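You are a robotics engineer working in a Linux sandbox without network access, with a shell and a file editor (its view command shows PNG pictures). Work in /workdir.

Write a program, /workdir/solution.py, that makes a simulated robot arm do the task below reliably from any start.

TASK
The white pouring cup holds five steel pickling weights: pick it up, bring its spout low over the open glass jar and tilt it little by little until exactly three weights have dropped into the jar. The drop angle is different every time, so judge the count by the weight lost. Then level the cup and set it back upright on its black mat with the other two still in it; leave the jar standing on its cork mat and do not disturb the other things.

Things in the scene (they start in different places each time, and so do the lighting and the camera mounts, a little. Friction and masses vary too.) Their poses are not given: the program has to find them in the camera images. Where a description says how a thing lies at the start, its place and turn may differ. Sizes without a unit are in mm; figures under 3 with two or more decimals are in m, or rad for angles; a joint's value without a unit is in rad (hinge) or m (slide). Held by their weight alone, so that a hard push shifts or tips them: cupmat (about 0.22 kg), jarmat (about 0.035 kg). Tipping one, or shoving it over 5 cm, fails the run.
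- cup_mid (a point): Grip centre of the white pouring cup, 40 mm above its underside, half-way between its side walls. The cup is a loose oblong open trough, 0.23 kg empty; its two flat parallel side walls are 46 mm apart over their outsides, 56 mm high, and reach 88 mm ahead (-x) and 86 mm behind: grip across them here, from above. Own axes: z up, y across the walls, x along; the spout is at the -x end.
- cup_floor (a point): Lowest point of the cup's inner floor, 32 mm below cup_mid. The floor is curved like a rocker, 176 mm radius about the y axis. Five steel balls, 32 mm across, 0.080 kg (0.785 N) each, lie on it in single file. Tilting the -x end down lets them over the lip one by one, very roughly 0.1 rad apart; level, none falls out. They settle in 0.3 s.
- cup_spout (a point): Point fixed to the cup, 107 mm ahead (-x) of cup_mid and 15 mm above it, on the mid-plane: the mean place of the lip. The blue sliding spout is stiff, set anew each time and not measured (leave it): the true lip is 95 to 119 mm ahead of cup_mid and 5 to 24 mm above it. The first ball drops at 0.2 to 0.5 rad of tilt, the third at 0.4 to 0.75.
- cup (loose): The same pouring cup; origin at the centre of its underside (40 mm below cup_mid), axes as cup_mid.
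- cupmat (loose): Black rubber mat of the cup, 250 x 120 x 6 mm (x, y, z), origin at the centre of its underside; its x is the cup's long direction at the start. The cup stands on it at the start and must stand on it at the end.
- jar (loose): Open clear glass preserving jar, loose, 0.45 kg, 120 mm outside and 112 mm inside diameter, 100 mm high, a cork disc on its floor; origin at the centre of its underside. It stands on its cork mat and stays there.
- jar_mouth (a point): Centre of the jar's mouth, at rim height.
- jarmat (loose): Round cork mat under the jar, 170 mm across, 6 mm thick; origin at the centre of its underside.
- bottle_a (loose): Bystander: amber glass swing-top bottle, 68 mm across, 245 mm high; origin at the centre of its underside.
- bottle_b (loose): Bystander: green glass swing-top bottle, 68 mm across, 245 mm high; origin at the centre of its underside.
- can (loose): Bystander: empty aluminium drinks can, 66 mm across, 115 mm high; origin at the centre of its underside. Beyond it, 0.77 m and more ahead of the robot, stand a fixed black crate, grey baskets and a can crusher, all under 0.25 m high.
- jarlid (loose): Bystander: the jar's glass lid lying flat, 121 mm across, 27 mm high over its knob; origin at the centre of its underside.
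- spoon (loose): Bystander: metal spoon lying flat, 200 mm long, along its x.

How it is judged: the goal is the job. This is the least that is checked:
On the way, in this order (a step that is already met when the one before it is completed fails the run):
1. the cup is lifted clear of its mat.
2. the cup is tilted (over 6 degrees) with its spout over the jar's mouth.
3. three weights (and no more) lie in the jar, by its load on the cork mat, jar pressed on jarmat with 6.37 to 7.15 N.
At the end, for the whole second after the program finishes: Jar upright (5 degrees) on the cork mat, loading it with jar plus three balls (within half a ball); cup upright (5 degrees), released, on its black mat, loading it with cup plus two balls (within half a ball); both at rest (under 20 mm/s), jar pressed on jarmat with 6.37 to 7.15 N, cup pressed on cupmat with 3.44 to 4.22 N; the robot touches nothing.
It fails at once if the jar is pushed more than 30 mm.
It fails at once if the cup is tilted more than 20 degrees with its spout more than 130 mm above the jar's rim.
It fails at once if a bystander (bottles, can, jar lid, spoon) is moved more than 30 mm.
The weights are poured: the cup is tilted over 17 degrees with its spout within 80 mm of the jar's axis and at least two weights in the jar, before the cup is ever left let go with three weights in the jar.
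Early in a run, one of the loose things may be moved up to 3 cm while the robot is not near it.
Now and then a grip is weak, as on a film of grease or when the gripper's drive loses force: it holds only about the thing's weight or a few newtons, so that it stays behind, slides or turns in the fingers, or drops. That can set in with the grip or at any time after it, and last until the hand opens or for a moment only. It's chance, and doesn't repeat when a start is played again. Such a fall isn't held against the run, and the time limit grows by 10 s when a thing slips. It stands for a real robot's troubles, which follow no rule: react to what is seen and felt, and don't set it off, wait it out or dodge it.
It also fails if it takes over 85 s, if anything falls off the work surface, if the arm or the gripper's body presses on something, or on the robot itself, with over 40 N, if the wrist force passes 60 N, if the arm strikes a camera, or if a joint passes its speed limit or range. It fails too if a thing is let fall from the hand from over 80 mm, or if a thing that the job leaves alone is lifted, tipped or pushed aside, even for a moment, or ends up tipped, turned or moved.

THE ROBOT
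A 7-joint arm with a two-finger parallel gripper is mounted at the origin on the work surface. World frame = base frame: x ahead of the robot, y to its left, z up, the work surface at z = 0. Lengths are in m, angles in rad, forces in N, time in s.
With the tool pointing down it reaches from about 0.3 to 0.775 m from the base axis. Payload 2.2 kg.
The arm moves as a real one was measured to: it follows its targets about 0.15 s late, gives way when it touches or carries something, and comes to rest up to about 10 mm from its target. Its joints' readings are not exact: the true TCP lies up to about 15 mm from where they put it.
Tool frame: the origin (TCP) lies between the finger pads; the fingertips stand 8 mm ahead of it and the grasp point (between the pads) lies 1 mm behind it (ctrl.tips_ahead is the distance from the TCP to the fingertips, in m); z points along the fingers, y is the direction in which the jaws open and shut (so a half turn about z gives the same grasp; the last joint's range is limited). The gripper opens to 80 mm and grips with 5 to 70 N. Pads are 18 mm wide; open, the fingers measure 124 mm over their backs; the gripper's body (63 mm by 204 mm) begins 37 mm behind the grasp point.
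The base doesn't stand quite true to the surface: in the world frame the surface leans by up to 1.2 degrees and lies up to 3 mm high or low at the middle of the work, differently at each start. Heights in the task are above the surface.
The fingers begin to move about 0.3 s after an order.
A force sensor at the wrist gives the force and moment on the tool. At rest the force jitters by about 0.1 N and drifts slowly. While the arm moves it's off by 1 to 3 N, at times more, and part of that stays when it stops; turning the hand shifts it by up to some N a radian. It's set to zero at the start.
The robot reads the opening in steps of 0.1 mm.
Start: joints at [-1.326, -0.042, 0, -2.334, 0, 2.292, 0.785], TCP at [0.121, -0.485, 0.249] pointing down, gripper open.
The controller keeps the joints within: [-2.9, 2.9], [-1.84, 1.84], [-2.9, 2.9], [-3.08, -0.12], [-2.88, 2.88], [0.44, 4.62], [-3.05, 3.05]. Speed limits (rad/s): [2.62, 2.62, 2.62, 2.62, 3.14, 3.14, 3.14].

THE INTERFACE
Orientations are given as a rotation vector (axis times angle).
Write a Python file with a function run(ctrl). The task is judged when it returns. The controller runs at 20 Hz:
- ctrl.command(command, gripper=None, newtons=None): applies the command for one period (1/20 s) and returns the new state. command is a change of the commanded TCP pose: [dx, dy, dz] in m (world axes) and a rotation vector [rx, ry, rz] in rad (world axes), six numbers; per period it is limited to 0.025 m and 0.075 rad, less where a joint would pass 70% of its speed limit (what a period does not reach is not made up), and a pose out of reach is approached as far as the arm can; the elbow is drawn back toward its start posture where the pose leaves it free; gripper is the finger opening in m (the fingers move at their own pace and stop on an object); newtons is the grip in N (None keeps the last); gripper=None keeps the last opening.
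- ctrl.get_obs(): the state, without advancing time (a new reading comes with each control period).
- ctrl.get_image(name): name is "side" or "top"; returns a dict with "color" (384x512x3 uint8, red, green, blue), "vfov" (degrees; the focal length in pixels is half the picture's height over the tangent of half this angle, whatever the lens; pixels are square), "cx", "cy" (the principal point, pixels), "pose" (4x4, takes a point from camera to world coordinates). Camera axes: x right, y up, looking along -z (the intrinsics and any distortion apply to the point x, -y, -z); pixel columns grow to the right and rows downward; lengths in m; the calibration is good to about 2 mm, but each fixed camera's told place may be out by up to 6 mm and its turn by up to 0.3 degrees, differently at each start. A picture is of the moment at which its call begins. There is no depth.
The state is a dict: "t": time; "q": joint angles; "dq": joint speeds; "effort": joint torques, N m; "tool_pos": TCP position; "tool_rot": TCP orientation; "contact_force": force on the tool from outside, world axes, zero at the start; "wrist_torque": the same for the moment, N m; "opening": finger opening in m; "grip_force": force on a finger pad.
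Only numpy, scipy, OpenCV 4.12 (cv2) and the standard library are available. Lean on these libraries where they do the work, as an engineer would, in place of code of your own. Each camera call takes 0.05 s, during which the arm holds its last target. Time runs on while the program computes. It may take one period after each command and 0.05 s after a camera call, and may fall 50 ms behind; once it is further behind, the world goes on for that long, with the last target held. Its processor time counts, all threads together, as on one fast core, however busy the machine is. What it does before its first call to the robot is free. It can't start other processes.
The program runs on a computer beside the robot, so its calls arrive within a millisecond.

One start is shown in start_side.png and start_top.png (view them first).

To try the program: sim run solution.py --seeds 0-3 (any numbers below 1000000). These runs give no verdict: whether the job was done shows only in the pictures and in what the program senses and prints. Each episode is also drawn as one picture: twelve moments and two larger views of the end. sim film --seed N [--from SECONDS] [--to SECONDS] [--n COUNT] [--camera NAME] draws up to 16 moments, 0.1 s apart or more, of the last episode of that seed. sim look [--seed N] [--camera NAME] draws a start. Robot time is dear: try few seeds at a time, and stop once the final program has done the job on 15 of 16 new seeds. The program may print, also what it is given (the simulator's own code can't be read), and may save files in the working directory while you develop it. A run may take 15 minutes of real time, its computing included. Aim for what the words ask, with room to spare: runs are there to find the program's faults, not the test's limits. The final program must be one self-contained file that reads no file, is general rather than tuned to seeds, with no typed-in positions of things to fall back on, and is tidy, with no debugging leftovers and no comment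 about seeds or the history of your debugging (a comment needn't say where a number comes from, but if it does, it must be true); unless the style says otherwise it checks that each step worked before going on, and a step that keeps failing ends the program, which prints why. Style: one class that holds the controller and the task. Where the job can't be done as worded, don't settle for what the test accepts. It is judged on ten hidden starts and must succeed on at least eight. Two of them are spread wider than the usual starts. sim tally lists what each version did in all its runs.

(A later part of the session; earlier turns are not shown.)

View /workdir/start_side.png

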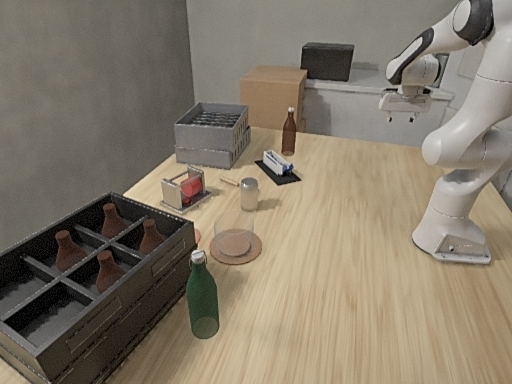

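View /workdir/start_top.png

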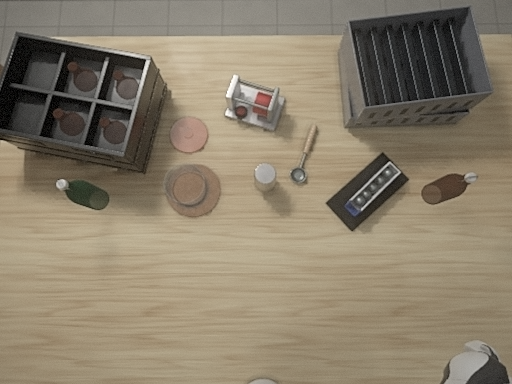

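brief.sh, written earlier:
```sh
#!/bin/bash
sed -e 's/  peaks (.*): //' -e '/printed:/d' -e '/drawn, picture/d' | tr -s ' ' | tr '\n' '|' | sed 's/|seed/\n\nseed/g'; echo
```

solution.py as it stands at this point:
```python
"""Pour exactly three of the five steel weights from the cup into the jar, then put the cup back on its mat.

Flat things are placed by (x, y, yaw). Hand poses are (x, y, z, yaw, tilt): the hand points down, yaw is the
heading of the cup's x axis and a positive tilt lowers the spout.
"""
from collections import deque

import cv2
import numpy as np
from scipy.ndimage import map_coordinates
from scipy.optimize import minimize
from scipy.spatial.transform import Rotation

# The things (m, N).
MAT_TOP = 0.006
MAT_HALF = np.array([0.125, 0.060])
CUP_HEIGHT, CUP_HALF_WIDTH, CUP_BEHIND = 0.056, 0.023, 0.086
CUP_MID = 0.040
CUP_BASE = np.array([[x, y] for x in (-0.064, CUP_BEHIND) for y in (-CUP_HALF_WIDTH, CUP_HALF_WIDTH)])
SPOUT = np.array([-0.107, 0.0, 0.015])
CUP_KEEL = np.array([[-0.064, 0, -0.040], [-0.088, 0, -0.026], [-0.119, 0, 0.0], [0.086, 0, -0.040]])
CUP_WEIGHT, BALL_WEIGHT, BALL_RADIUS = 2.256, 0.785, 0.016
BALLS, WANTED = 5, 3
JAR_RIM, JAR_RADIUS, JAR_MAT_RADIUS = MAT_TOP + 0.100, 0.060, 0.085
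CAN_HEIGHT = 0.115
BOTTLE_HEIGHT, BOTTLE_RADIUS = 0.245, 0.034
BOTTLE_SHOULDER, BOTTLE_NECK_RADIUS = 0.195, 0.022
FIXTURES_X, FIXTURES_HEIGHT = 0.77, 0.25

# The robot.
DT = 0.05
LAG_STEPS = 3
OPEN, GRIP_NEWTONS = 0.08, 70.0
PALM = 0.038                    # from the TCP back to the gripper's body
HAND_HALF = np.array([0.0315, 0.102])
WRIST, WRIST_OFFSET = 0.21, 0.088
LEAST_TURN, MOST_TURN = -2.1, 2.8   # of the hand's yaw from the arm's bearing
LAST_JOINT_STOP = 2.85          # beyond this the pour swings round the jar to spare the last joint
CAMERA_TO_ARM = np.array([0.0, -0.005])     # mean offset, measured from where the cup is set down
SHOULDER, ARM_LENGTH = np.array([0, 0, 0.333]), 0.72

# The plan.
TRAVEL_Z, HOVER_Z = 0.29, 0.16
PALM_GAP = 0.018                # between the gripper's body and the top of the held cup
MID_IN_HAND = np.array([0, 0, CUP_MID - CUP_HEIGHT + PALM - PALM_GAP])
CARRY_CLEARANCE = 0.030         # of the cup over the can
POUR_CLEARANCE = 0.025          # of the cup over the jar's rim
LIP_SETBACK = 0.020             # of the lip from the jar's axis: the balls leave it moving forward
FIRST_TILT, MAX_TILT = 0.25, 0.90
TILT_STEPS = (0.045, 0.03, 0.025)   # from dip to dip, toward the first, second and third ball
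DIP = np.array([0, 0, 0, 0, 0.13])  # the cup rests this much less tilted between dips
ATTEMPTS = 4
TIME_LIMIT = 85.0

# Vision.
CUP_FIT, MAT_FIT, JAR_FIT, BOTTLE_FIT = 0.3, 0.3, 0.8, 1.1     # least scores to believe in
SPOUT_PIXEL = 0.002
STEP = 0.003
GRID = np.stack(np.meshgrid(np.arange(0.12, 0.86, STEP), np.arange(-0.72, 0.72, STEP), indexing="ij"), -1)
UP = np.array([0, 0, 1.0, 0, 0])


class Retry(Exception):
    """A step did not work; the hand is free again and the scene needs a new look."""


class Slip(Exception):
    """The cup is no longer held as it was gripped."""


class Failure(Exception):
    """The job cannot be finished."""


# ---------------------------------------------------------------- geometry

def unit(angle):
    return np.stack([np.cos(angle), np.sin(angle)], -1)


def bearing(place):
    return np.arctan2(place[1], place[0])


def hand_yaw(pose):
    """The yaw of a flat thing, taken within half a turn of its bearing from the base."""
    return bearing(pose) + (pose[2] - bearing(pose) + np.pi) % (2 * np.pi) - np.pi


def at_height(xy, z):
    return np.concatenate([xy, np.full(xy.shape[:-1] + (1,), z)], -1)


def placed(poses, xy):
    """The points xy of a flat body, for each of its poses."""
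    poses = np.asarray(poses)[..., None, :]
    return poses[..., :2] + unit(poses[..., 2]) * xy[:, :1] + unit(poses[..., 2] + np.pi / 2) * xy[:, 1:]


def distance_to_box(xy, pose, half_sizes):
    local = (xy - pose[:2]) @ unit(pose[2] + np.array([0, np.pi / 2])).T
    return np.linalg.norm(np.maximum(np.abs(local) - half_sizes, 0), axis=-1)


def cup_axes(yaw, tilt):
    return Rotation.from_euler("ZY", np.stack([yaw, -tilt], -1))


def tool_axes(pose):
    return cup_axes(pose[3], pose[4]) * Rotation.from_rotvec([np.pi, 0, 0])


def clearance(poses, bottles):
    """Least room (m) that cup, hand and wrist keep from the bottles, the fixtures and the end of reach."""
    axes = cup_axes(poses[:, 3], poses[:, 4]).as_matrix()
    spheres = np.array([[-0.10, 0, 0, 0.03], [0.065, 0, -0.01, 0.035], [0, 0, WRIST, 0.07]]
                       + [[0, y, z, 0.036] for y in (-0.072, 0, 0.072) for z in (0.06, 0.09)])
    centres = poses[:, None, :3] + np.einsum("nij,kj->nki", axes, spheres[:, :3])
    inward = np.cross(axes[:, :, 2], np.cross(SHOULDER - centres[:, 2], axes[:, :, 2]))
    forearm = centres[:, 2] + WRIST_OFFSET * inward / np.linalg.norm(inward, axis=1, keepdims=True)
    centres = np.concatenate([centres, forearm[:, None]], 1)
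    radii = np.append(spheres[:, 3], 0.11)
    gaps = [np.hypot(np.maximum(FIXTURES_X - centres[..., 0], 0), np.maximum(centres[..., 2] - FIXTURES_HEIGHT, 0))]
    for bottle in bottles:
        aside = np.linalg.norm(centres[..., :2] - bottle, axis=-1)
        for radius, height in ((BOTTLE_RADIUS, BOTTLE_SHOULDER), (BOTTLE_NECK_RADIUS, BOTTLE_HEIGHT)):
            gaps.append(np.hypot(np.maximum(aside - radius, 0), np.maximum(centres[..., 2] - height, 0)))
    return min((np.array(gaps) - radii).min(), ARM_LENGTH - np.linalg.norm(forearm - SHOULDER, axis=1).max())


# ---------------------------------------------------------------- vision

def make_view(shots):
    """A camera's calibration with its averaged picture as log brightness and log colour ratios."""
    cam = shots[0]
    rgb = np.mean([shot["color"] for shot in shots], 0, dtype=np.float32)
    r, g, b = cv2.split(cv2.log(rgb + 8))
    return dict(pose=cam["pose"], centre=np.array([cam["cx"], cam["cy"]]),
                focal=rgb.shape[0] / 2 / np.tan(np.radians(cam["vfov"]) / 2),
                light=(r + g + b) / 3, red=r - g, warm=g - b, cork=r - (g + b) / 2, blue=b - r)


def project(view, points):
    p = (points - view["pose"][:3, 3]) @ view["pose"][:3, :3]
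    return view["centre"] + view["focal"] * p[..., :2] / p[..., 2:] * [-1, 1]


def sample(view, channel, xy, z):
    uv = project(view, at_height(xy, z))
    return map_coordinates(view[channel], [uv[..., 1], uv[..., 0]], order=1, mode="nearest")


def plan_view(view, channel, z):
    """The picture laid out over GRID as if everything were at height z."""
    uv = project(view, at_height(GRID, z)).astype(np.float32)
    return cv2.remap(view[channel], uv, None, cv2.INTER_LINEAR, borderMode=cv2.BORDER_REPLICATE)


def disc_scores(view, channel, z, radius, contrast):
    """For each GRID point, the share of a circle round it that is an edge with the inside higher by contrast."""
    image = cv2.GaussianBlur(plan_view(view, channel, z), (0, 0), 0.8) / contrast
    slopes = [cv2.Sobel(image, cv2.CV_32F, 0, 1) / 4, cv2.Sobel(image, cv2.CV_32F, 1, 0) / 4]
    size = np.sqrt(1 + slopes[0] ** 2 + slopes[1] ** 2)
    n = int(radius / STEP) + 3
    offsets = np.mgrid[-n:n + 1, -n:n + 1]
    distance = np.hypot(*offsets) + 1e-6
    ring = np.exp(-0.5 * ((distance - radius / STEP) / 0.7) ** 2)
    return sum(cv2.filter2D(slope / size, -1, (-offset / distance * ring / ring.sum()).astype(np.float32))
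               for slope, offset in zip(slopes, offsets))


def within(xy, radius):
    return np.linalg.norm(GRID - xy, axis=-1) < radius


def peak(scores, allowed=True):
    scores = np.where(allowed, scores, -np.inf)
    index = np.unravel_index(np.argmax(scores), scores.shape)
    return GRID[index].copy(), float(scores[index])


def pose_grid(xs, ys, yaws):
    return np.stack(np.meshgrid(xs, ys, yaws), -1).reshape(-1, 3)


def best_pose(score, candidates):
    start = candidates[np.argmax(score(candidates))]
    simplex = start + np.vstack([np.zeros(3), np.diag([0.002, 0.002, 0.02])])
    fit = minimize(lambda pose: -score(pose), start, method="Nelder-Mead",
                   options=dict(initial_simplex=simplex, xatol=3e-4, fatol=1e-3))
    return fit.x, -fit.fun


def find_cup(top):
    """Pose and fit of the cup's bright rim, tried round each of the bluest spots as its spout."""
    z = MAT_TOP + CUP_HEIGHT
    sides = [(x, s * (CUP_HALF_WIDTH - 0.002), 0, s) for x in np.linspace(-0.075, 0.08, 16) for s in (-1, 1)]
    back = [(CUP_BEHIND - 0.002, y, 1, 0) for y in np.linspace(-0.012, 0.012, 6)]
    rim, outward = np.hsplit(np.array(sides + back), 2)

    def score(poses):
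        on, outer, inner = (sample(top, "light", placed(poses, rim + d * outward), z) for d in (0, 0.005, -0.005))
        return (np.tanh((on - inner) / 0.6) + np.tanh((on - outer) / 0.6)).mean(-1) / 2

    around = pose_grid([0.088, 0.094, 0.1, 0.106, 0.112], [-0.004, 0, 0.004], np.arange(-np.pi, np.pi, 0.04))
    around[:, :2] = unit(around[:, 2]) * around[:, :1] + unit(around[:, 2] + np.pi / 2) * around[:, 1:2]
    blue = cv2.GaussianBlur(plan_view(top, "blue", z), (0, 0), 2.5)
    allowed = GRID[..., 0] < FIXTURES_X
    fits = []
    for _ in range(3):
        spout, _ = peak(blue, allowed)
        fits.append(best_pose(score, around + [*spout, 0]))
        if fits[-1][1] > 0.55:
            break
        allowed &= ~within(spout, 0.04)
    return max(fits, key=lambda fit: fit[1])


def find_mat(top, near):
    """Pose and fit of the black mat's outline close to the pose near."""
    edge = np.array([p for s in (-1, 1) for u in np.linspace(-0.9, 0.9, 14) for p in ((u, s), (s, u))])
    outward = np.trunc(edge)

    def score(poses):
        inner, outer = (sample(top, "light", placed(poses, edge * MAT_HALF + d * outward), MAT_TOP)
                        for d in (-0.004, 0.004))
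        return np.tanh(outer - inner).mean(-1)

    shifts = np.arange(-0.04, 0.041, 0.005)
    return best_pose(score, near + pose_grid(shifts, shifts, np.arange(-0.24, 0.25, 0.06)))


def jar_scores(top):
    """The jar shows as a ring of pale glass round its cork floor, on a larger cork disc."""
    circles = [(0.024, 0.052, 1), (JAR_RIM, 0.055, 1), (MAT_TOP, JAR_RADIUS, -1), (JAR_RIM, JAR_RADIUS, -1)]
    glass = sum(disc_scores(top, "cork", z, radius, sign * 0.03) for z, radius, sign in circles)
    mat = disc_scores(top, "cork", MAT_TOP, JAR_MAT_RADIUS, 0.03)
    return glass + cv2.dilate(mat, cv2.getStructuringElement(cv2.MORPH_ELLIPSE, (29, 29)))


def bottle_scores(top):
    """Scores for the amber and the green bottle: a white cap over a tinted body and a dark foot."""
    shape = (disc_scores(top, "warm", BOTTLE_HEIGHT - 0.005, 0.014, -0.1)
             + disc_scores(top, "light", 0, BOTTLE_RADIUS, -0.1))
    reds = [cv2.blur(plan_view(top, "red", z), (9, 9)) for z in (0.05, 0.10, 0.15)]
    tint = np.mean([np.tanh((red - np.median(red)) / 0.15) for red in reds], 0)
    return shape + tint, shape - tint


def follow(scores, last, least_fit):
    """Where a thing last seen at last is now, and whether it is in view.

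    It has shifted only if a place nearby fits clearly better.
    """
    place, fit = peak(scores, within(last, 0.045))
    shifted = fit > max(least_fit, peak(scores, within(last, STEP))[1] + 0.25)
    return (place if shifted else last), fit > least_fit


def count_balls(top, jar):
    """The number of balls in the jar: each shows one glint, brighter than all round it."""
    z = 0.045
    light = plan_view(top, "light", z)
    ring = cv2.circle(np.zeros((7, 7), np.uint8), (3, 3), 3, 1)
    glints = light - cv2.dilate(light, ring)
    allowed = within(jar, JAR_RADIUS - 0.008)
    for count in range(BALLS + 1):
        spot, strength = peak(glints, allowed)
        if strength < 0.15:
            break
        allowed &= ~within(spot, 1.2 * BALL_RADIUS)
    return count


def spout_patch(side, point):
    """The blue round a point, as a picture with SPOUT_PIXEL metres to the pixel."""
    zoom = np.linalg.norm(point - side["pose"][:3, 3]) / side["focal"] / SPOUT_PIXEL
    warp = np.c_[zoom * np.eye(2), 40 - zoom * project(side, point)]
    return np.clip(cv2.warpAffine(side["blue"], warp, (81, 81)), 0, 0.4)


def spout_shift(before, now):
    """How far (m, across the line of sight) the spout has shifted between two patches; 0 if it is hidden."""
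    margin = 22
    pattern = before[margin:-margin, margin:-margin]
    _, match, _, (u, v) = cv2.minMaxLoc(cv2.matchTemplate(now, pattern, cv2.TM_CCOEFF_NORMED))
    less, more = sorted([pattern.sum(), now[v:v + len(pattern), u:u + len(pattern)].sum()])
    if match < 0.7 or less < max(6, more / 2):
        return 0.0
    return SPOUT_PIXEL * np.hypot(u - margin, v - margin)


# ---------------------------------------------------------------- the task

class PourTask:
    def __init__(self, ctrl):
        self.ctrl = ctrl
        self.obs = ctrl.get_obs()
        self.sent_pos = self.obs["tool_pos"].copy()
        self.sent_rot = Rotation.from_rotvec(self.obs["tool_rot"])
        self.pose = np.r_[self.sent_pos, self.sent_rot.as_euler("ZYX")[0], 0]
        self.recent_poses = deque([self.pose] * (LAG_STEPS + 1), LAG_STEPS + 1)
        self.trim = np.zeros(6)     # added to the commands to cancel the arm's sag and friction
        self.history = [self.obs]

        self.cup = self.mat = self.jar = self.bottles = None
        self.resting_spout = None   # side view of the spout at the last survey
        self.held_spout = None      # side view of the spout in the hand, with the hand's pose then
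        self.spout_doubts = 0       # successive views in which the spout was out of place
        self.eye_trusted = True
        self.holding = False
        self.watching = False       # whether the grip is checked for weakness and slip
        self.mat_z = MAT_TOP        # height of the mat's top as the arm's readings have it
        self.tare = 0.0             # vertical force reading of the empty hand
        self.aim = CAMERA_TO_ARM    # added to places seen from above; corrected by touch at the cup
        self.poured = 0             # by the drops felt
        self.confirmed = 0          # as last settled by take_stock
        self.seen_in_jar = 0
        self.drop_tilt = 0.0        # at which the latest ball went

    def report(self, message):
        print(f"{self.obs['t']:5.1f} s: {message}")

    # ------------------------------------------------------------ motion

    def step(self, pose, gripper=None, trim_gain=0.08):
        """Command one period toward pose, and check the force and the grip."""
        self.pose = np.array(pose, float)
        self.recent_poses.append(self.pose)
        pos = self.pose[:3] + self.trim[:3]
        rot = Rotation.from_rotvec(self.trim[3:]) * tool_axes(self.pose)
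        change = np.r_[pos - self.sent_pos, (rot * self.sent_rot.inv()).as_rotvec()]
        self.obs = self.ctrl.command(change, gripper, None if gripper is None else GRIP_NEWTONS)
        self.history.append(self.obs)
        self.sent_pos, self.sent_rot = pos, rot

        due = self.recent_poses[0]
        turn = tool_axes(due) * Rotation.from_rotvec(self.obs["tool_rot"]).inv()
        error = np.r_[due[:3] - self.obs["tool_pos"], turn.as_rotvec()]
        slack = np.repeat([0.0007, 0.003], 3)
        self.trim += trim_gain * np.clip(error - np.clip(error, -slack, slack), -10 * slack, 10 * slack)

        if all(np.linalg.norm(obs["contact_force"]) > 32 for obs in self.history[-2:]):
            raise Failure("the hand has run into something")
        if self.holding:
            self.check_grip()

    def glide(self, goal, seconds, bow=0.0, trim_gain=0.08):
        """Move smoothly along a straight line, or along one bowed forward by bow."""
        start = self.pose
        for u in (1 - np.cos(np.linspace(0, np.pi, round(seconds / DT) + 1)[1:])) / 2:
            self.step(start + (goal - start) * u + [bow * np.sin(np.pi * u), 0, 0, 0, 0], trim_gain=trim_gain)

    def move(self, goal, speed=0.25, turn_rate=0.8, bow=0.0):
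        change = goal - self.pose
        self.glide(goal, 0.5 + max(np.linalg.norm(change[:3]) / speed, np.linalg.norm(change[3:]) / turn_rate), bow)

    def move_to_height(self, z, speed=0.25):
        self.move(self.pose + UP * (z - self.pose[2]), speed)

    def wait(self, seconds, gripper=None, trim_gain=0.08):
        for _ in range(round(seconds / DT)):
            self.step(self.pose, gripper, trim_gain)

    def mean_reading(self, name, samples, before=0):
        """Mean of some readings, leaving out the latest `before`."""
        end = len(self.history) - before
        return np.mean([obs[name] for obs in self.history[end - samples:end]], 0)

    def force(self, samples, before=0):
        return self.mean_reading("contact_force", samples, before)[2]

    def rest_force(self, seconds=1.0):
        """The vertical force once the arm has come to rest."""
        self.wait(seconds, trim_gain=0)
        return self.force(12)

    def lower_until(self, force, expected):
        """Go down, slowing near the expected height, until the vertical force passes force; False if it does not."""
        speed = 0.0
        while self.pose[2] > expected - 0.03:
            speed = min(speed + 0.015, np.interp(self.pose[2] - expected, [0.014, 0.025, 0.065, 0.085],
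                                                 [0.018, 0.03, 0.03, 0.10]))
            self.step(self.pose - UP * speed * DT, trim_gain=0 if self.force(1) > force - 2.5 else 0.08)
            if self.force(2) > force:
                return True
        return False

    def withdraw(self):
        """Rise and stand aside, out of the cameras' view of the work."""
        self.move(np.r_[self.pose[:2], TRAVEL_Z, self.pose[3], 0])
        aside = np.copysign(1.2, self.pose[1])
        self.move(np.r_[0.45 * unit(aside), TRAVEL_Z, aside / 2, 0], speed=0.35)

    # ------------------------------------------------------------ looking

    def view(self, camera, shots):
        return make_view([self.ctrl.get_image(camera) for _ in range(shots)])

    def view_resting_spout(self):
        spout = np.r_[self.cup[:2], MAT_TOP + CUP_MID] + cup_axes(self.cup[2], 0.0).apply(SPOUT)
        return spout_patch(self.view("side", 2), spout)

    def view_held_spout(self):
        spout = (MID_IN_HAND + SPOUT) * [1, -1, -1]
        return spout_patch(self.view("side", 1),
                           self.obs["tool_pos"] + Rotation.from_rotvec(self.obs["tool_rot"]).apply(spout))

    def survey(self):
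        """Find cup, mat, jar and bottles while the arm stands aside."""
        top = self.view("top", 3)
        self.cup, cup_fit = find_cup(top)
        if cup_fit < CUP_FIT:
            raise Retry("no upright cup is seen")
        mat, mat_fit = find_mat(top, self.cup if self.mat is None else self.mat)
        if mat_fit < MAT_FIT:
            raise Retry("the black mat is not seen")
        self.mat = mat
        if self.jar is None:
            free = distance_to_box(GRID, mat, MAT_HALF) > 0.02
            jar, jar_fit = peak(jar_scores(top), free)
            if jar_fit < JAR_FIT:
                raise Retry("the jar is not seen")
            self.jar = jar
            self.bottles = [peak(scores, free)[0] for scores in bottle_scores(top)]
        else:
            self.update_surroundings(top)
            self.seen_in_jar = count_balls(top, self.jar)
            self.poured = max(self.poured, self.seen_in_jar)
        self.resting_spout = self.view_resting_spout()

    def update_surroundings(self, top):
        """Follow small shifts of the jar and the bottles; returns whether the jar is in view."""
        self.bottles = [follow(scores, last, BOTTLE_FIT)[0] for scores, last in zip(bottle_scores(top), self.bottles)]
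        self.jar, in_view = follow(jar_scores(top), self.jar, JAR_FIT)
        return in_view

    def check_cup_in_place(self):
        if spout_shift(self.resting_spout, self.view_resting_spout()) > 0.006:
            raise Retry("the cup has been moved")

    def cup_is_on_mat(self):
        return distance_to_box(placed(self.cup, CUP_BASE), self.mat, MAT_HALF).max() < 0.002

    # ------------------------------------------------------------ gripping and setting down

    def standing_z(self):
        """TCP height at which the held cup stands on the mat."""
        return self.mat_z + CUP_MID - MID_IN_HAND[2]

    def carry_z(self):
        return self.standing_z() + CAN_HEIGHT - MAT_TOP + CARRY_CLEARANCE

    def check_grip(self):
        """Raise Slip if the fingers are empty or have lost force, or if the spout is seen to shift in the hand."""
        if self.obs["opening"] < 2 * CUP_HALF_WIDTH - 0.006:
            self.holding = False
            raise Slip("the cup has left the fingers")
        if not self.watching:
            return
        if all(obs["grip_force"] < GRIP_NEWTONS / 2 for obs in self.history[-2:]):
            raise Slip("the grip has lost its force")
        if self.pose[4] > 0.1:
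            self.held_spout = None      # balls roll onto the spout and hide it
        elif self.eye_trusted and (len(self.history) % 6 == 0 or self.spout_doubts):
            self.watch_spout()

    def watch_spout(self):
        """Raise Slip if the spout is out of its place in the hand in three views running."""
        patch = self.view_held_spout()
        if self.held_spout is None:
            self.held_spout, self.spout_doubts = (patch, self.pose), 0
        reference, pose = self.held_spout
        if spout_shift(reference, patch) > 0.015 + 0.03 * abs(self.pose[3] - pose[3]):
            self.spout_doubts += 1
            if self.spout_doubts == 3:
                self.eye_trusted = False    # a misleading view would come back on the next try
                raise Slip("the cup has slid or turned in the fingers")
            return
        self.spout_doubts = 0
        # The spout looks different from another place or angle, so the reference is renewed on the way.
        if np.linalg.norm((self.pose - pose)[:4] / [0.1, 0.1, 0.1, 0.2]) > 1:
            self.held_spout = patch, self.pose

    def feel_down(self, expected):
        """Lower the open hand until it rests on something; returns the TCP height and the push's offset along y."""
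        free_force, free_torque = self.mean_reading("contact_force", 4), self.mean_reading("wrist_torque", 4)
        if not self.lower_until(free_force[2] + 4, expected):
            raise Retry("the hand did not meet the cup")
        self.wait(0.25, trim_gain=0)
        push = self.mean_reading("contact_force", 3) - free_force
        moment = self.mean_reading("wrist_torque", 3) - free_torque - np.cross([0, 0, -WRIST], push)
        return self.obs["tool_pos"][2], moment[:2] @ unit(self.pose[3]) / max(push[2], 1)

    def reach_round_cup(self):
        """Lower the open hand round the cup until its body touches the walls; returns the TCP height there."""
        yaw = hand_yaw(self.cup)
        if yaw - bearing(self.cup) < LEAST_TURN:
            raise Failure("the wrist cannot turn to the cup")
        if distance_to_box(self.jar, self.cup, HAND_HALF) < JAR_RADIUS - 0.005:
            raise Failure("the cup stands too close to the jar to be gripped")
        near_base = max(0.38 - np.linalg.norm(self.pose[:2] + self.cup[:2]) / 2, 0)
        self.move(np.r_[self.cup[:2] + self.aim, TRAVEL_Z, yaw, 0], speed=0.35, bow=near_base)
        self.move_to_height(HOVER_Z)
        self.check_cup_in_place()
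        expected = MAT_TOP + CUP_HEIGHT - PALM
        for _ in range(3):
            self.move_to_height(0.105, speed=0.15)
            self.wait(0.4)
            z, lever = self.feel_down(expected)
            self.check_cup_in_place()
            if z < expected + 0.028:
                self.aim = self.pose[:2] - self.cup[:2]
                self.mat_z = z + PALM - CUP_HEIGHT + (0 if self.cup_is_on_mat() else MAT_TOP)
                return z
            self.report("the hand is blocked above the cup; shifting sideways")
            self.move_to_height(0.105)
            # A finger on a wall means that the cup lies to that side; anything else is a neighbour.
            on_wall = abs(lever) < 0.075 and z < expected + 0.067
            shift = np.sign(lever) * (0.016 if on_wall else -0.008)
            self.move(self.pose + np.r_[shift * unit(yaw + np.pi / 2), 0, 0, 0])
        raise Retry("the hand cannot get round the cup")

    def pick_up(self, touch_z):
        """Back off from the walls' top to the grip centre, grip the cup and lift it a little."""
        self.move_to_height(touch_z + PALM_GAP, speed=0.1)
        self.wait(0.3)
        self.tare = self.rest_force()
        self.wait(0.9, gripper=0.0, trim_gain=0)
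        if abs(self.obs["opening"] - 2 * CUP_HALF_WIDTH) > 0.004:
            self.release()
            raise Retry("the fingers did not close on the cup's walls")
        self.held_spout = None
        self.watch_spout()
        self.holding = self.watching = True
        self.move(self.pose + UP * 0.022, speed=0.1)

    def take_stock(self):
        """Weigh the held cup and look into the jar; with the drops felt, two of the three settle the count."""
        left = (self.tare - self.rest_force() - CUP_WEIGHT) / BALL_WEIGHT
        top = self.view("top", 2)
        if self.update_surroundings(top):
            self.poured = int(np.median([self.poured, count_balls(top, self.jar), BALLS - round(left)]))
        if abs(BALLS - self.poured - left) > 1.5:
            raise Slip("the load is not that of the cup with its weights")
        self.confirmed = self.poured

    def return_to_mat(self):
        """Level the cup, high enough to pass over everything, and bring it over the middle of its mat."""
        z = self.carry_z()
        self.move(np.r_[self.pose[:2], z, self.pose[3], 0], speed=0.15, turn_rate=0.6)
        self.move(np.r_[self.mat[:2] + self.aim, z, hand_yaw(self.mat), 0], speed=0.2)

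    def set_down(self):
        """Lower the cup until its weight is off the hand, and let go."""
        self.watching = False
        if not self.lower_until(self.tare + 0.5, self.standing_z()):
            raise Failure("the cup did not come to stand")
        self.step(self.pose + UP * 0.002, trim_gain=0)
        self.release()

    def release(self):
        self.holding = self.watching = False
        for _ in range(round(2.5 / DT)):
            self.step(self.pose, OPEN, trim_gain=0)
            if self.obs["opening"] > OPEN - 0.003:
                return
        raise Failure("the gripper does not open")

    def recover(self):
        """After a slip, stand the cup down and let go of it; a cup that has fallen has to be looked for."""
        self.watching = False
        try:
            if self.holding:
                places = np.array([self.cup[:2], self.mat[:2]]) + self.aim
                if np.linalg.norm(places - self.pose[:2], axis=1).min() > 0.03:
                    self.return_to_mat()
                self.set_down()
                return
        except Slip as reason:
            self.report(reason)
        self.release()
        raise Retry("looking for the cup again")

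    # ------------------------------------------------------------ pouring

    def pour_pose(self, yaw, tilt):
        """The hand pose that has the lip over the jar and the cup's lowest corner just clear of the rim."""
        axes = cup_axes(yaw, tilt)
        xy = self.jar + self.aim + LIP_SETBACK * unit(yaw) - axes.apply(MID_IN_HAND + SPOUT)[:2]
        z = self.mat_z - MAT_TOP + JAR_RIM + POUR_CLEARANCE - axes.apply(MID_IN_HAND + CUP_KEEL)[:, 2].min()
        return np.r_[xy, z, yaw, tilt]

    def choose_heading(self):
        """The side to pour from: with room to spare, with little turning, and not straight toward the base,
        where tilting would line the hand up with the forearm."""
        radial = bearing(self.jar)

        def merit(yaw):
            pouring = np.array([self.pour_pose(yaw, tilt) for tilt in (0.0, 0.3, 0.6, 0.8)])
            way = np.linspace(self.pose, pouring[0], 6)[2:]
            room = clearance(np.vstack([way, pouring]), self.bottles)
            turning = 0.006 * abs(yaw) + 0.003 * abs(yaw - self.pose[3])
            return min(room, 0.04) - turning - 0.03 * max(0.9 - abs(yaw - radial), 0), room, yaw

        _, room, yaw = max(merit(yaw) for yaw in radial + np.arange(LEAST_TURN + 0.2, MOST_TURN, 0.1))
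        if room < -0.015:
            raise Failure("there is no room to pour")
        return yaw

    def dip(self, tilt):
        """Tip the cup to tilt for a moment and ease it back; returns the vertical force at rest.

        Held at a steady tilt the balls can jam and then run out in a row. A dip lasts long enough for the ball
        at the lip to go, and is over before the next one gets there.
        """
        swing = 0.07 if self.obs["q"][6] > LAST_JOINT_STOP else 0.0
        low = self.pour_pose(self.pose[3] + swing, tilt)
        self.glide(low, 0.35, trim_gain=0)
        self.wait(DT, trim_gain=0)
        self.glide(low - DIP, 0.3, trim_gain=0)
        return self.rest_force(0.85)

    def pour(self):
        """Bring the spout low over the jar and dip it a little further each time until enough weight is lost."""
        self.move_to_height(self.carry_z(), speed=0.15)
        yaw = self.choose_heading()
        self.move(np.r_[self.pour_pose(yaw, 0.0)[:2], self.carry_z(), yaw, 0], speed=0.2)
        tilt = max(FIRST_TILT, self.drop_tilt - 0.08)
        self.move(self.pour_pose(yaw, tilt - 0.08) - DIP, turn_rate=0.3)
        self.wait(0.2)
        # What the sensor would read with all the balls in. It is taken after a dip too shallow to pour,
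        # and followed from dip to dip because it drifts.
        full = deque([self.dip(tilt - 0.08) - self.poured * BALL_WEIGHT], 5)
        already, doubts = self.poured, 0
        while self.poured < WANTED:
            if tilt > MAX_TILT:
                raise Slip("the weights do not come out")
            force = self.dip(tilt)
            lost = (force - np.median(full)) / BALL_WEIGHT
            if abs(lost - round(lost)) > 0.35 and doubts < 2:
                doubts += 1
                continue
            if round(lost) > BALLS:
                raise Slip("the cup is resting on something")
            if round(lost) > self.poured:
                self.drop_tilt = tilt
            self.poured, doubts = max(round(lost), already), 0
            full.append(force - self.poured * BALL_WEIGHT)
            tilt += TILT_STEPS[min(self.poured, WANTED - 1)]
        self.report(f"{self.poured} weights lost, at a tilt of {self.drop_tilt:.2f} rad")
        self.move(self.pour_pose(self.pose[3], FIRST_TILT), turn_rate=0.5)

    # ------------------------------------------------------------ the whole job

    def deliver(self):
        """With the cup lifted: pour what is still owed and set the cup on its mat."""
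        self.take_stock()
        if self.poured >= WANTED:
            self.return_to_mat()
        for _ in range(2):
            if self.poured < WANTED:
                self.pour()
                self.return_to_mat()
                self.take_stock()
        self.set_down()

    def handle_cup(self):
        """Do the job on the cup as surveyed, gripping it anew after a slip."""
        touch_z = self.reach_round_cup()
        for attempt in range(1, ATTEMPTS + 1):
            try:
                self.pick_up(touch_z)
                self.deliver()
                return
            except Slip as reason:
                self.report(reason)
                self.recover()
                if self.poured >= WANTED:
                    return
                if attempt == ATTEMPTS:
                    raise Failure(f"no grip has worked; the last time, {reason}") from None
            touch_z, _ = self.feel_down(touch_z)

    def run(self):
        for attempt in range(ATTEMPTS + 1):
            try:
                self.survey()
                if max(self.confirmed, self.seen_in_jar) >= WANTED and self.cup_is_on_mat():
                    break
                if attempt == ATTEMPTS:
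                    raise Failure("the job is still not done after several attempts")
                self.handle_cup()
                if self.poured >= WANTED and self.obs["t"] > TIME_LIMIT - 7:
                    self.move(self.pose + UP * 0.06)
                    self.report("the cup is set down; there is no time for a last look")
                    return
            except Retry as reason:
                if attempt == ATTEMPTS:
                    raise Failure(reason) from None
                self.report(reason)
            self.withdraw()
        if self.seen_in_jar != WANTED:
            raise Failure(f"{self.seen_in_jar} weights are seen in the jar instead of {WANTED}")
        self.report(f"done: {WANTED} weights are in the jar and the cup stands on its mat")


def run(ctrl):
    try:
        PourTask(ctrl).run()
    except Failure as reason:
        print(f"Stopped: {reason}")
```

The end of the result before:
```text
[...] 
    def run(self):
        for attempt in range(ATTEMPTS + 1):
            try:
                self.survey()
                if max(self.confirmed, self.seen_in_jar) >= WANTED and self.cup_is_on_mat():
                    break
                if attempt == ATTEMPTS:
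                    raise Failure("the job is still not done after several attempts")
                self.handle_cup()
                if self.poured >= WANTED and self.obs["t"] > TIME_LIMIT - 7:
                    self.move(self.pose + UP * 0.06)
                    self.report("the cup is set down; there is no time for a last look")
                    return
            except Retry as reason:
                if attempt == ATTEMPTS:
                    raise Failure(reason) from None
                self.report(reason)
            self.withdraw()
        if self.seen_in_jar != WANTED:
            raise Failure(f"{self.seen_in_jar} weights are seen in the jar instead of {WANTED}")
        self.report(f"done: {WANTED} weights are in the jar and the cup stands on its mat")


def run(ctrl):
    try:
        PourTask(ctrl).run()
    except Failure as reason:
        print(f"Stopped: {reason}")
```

```bash
cd /workdir; python3 - <<'E'
s=open('solution.py').read()
def rep(a,b):
    global s
    assert a in s,a
    s=s.replace(a,b)
rep('''    def mean_reading(self, name, samples, before=0):
        """Mean of some readings, leaving out the latest `before`."""
        end = len(self.history) - before
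        return np.mean([obs[name] for obs in self.history[end - samples:end]], 0)

    def force(self, samples, before=0):
        return self.mean_reading("contact_force", samples, before)[2]
''','''    def mean_reading(self, name, samples):
        return np.mean([obs[name] for obs in self.history[-samples:]], 0)

    def force(self, samples):
        """Mean vertical force over the latest readings."""
        return self.mean_reading("contact_force", samples)[2]
''')
rep('''            if self.force(2) > force:
                return True
''','''            if self.force(2) > force:
                self.wait(0.25, trim_gain=0)    # a touch lasts when the arm stops; the sensor's noise does not
                if self.force(3) > force - 2:
                    return True
                speed = 0.0
''')
rep('''            raise Retry("the hand did not meet the cup")
        self.wait(0.25, trim_gain=0)
''','''            raise Retry("the hand did not meet the cup")
''')
rep("self.step(self.pose + UP * 0.002, trim_gain=0)","self.step(self.pose + UP * 0.001, trim_gain=0)")
rep('''        if spout_shift(self.resting_spout, self.view_resting_spout()) > 0.006:
''','''        """Raise Retry if the cup has shifted since the survey; only once, since a misleading view would recur."""
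        if not self.cup_moved and spout_shift(self.resting_spout, self.view_resting_spout()) > 0.006:
            self.cup_moved = True
''')
rep("        self.eye_trusted = True\n","        self.cup_moved = False\n        self.slip_seen = False\n")
rep("elif self.eye_trusted and","elif not self.slip_seen and")
rep("self.eye_trusted = False    # a misleading view would come back on the next try","self.slip_seen = True   # acted on only once, since a misleading view would recur")
rep("UP = np.array([0, 0, 1.0, 0, 0])\n","")
rep("TRAVEL_Z, HOVER_Z","UP = np.array([0, 0, 1.0, 0, 0])\nTRAVEL_Z, HOVER_Z") if False else None
rep("# The plan.\n","# The plan.\nUP = np.array([0, 0, 1.0, 0, 0])\n")
rep("CUP_KEEL = np.array","# Corners of the cup's underside and the farthest lip, from the grip centre.\nCUP_KEEL = np.array")
rep("    spheres = np.array([[-0.10","    # Spheres (x, y, z, radius) in the cup's axes: spout, tail, wrist, then the gripper's body.\n    spheres = np.array([[-0.10")
rep("STEP = 0.003\n","STEP = 0.003                    # of GRID, the part of the surface that is searched\n")
rep("LAG_STEPS = 3\n","LAG_STEPS = 3                   # the arm follows its targets this late\n")
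rep("WRIST, WRIST_OFFSET = 0.21, 0.088\n","WRIST, WRIST_OFFSET = 0.21, 0.088   # from the TCP back to the wrist, and from there across to the forearm\n")
open('solution.py','w').write(s)
E
awk 'length>120' solution.py; grep -c DEV solution.py; sim run solution.py --seeds 2000-2007 | tee f1.log | ./brief.sh
```

```text
0
seed 2000: ran (52.47 s, 0.62 s of it while the program computed)|{'wrist_N': 7.09, 'joint_speed': 0.41}| 36.0 s: 3 weights lost, at a tilt of 0.59 rad| 50.7 s: done: 3 weights are in the jar and the cup stands on its mat

seed 2001: ran (58.4 s, 0.8 s of it while the program computed)|{'wrist_N': 7.02, 'joint_speed': 0.28}| 40.7 s: 3 weights lost, at a tilt of 0.68 rad| 56.6 s: done: 3 weights are in the jar and the cup stands on its mat

seed 2002: ran (50.44 s, 0.64 s of it while the program computed)|{'wrist_N': 7.12, 'joint_speed': 0.38}| 34.9 s: 3 weights lost, at a tilt of 0.56 rad| 48.7 s: done: 3 weights are in the jar and the cup stands on its mat

seed 2003: ran (52.86 s, 0.76 s of it while the program computed)|{'wrist_N': 7.18, 'joint_speed': 0.39}| 36.4 s: 3 weights lost, at a tilt of 0.57 rad| 51.1 s: done: 3 weights are in the jar and the cup stands on its mat

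seed 2004: ran (54.41 s, 0.66 s of it while the program computed)|{'wrist_N': 7.1, 'joint_speed': 0.44}| 37.8 s: 3 weights lost, at a tilt of 0.64 rad| 52.6 s: done: 3 weights are in the jar and the cup stands on its mat

seed 2005: ran (52.02 s, 0.67 s of it while the program computed)|{'wrist_N': 7.08, 'joint_speed': 0.34}| 36.1 s: 3 weights lost, at a tilt of 0.56 rad| 50.2 s: done: 3 weights are in the jar and the cup stands on its mat

seed 2006: ran (53.56 s, 0.66 s of it while the program computed)|{'wrist_N': 8.41, 'joint_speed': 0.49}| 37.9 s: 3 weights lost, at a tilt of 0.61 rad| 51.8 s: done: 3 weights are in the jar and the cup stands on its mat

seed 2007: ran (53.68 s, 0.88 s of it while the program computed)|{'wrist_N': 7.08, 'joint_speed': 0.41}| 37.9 s: 3 weights lost, at a tilt of 0.63 rad| 51.8 s: done: 3 weights are in the jar and the cup stands on its mat|8 run|
```

```bash
cd /workdir; sim run solution.py --seeds 2008-2015 | tee f2.log | ./brief.sh; cat > t18.py <<'E'
import cv2,glob,numpy as np,os
for nm,r in(('a',range(2000,2008)),('b',range(2008,2016))):
    T=[]
    for s in r:
        im=cv2.imread(max(glob.glob('pics/film_*_%d.png'%s),key=os.path.getmtime))
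        top=im[675+110:675+370,:600];st=cv2.resize(im[60:225,20:220],None,fx=260/165,fy=260/165)[:260];en=cv2.resize(im[510:675,920:1120],None,fx=260/165,fy=260/165)[:260]
        t=np.hstack([top[:,40:560],st,en]).copy();cv2.putText(t,str(s),(5,250),0,.7,(0,0,255),2);T.append(t)
    cv2.imwrite('/tmp/%s.png'%nm,np.vstack([np.hstack(T[i:i+2]) for i in range(0,8,2)]))
E
python3 t18.py; sim tally | tail -3
```

View /tmp/a.png

View /tmp/b.png

```text
seed 2008: ran (57.39 s, 0.69 s of it while the program computed)|{'wrist_N': 7.2, 'joint_speed': 0.28}| 11.4 s: the grip has lost its force| 41.5 s: 3 weights lost, at a tilt of 0.55 rad| 55.6 s: done: 3 weights are in the jar and the cup stands on its mat

seed 2009: ran (56.37 s, 0.72 s of it while the program computed)|{'wrist_N': 7.14, 'joint_speed': 0.32}| 39.9 s: 3 weights lost, at a tilt of 0.68 rad| 54.6 s: done: 3 weights are in the jar and the cup stands on its mat

seed 2010: ran (50.76 s, 0.71 s of it while the program computed)|{'wrist_N': 7.17, 'joint_speed': 0.32}| 35.0 s: 3 weights lost, at a tilt of 0.52 rad| 49.0 s: done: 3 weights are in the jar and the cup stands on its mat

seed 2011: ran (55.28 s, 0.62 s of it while the program computed)|{'wrist_N': 7.51, 'joint_speed': 0.33}| 39.0 s: 3 weights lost, at a tilt of 0.70 rad| 53.5 s: done: 3 weights are in the jar and the cup stands on its mat

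seed 2012: ran (58.26 s, 0.71 s of it while the program computed)|{'wrist_N': 8.18, 'joint_speed': 0.35}| 40.7 s: 3 weights lost, at a tilt of 0.66 rad| 56.5 s: done: 3 weights are in the jar and the cup stands on its mat

seed 2013: ran (55.95 s, 0.7 s of it while the program computed)|{'wrist_N': 7.08, 'joint_speed': 0.27}| 38.8 s: 3 weights lost, at a tilt of 0.61 rad| 54.2 s: done: 3 weights are in the jar and the cup stands on its mat

seed 2014: ran (51.78 s, 0.68 s of it while the program computed)|{'wrist_N': 7.45, 'joint_speed': 0.39}| 35.8 s: 3 weights lost, at a tilt of 0.59 rad| 50.0 s: done: 3 weights are in the jar and the cup stands on its mat

seed 2015: ran (52.15 s, 0.7 s of it while the program computed)|{'wrist_N': 7.13, 'joint_speed': 0.39}| 35.4 s: 3 weights lost, at a tilt of 0.57 rad| 50.4 s: done: 3 weights are in the jar and the cup stands on its mat|8 run|
version 11, dev.py: 8 runs, on seeds 100-107; peak wrist force 8 N, highest fall 136 mm, largest shift of a thing to be left alone 634 mm
version 12, dev.py: 4 runs, on seeds 8-11; peak wrist force 8 N, highest fall 130 mm, largest shift of a thing to be left alone 532 mm
version 13, solution.py as it stands: 16 runs, on seeds 2000-2015; peak wrist force 8 N, highest fall 155 mm, largest shift of a thing to be left alone 515 mm
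```

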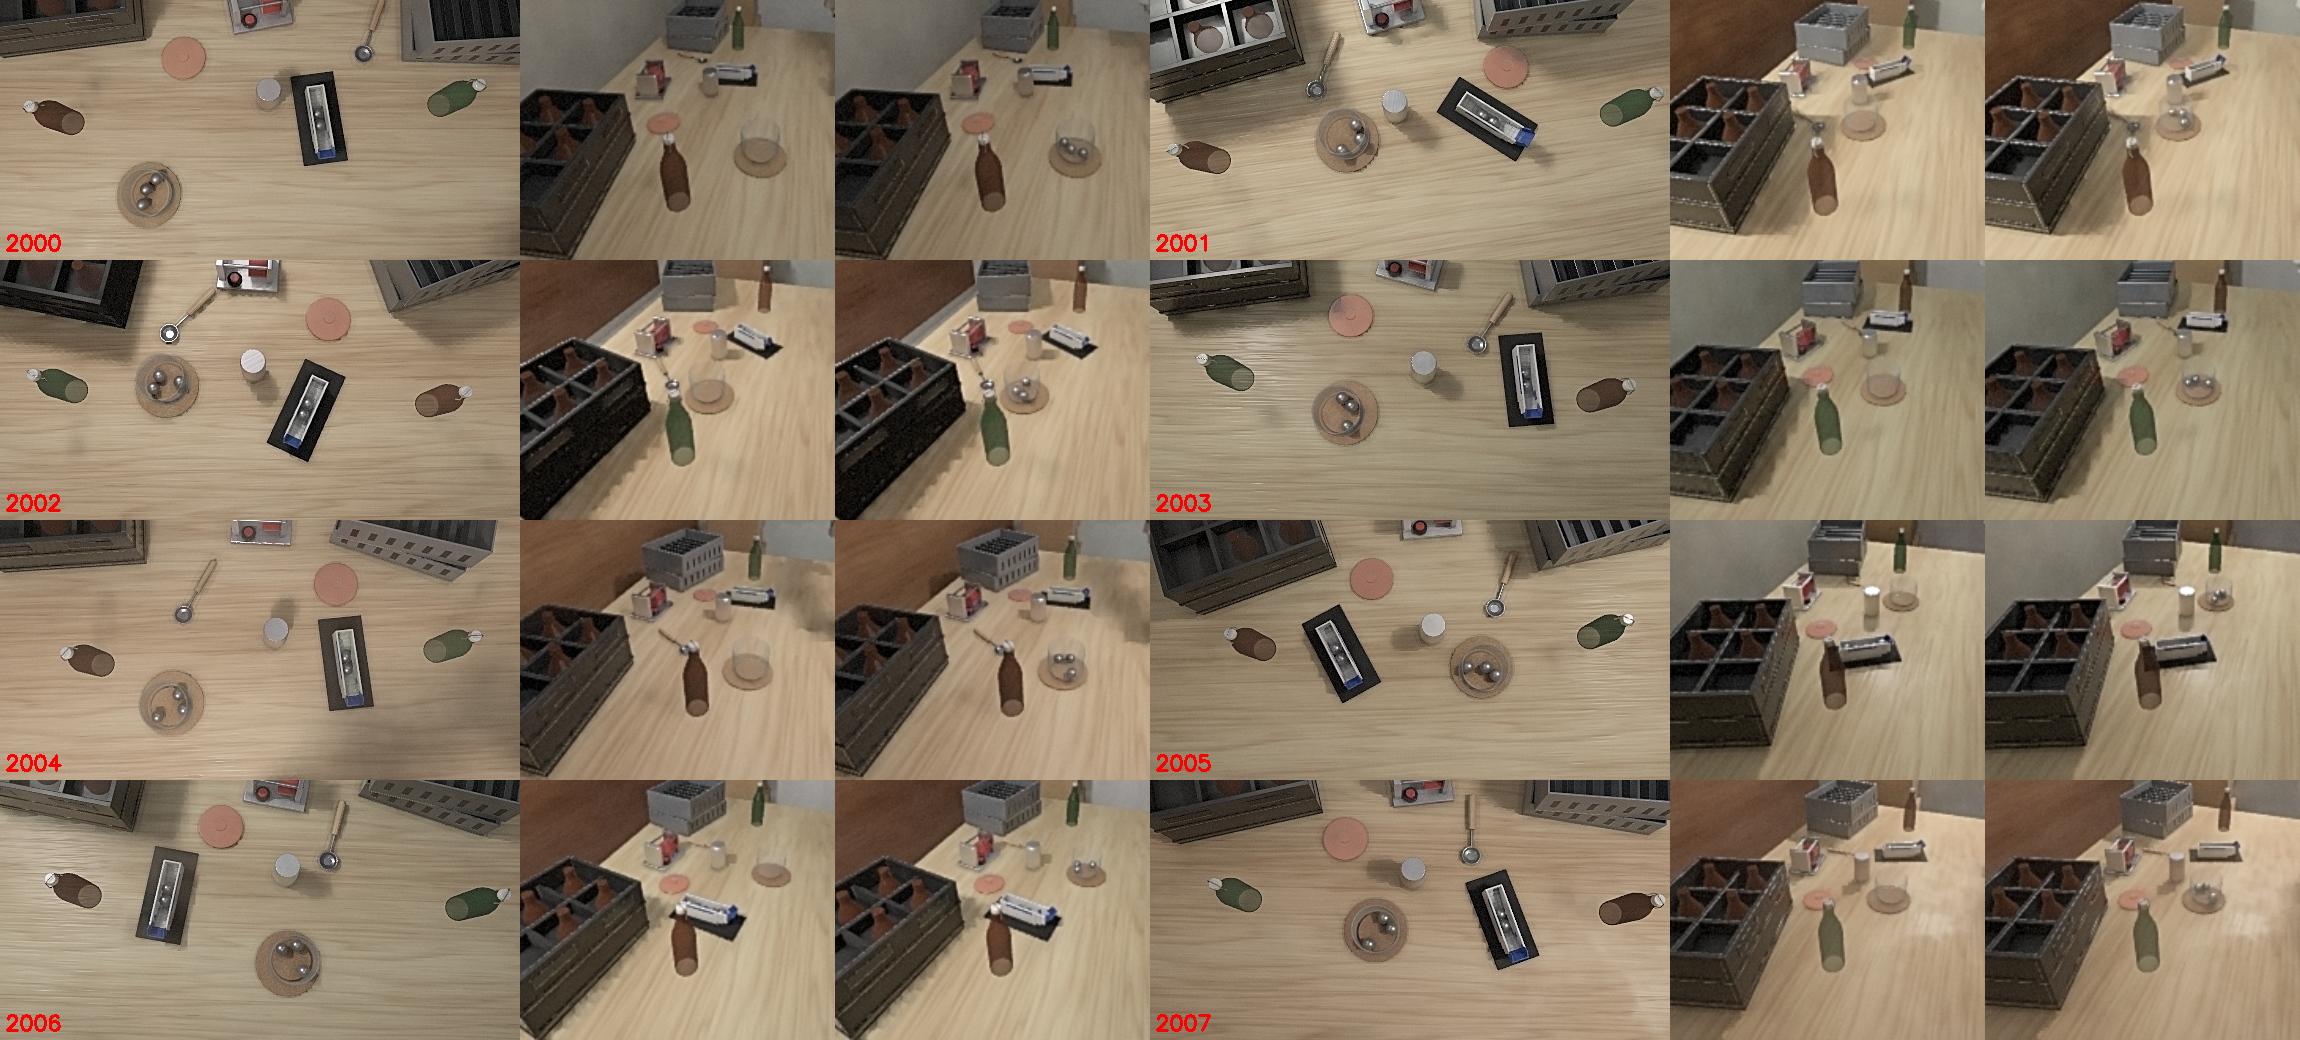

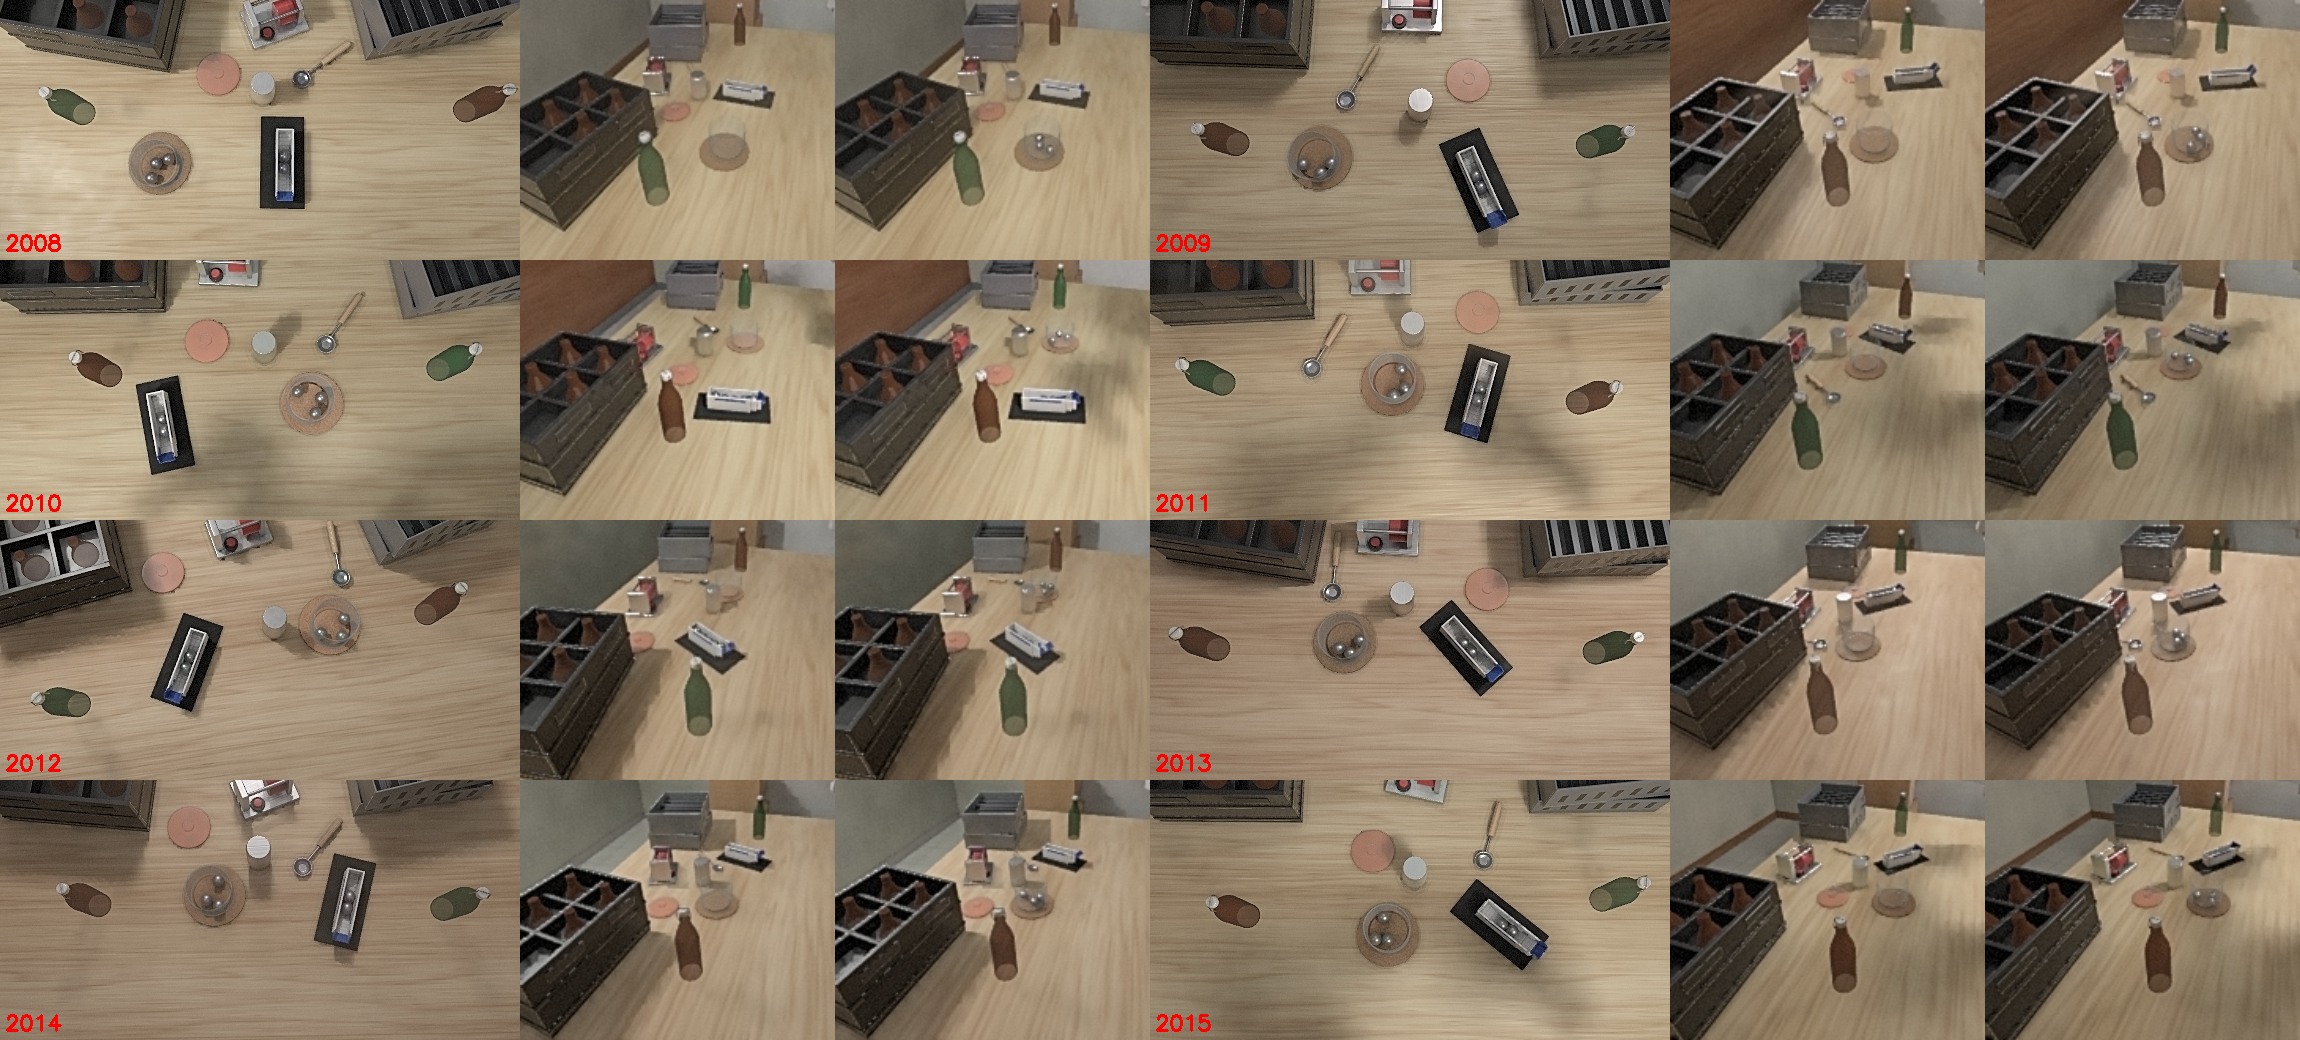

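```bash
cd /workdir; mkdir -p /tmp/scratch; for f in *; do case $f in solution.py|start_*.png|pics) ;; *) mv "$f" /tmp/scratch/;; esac; done; ls; sim tally | tail -1
```

```text
pics
solution.py
start_side.png
start_top.png
version 13, solution.py as it stands: 16 runs, on seeds 2000-2015; peak wrist force 8 N, highest fall 155 mm, largest shift of a thing to be left alone 515 mm
```

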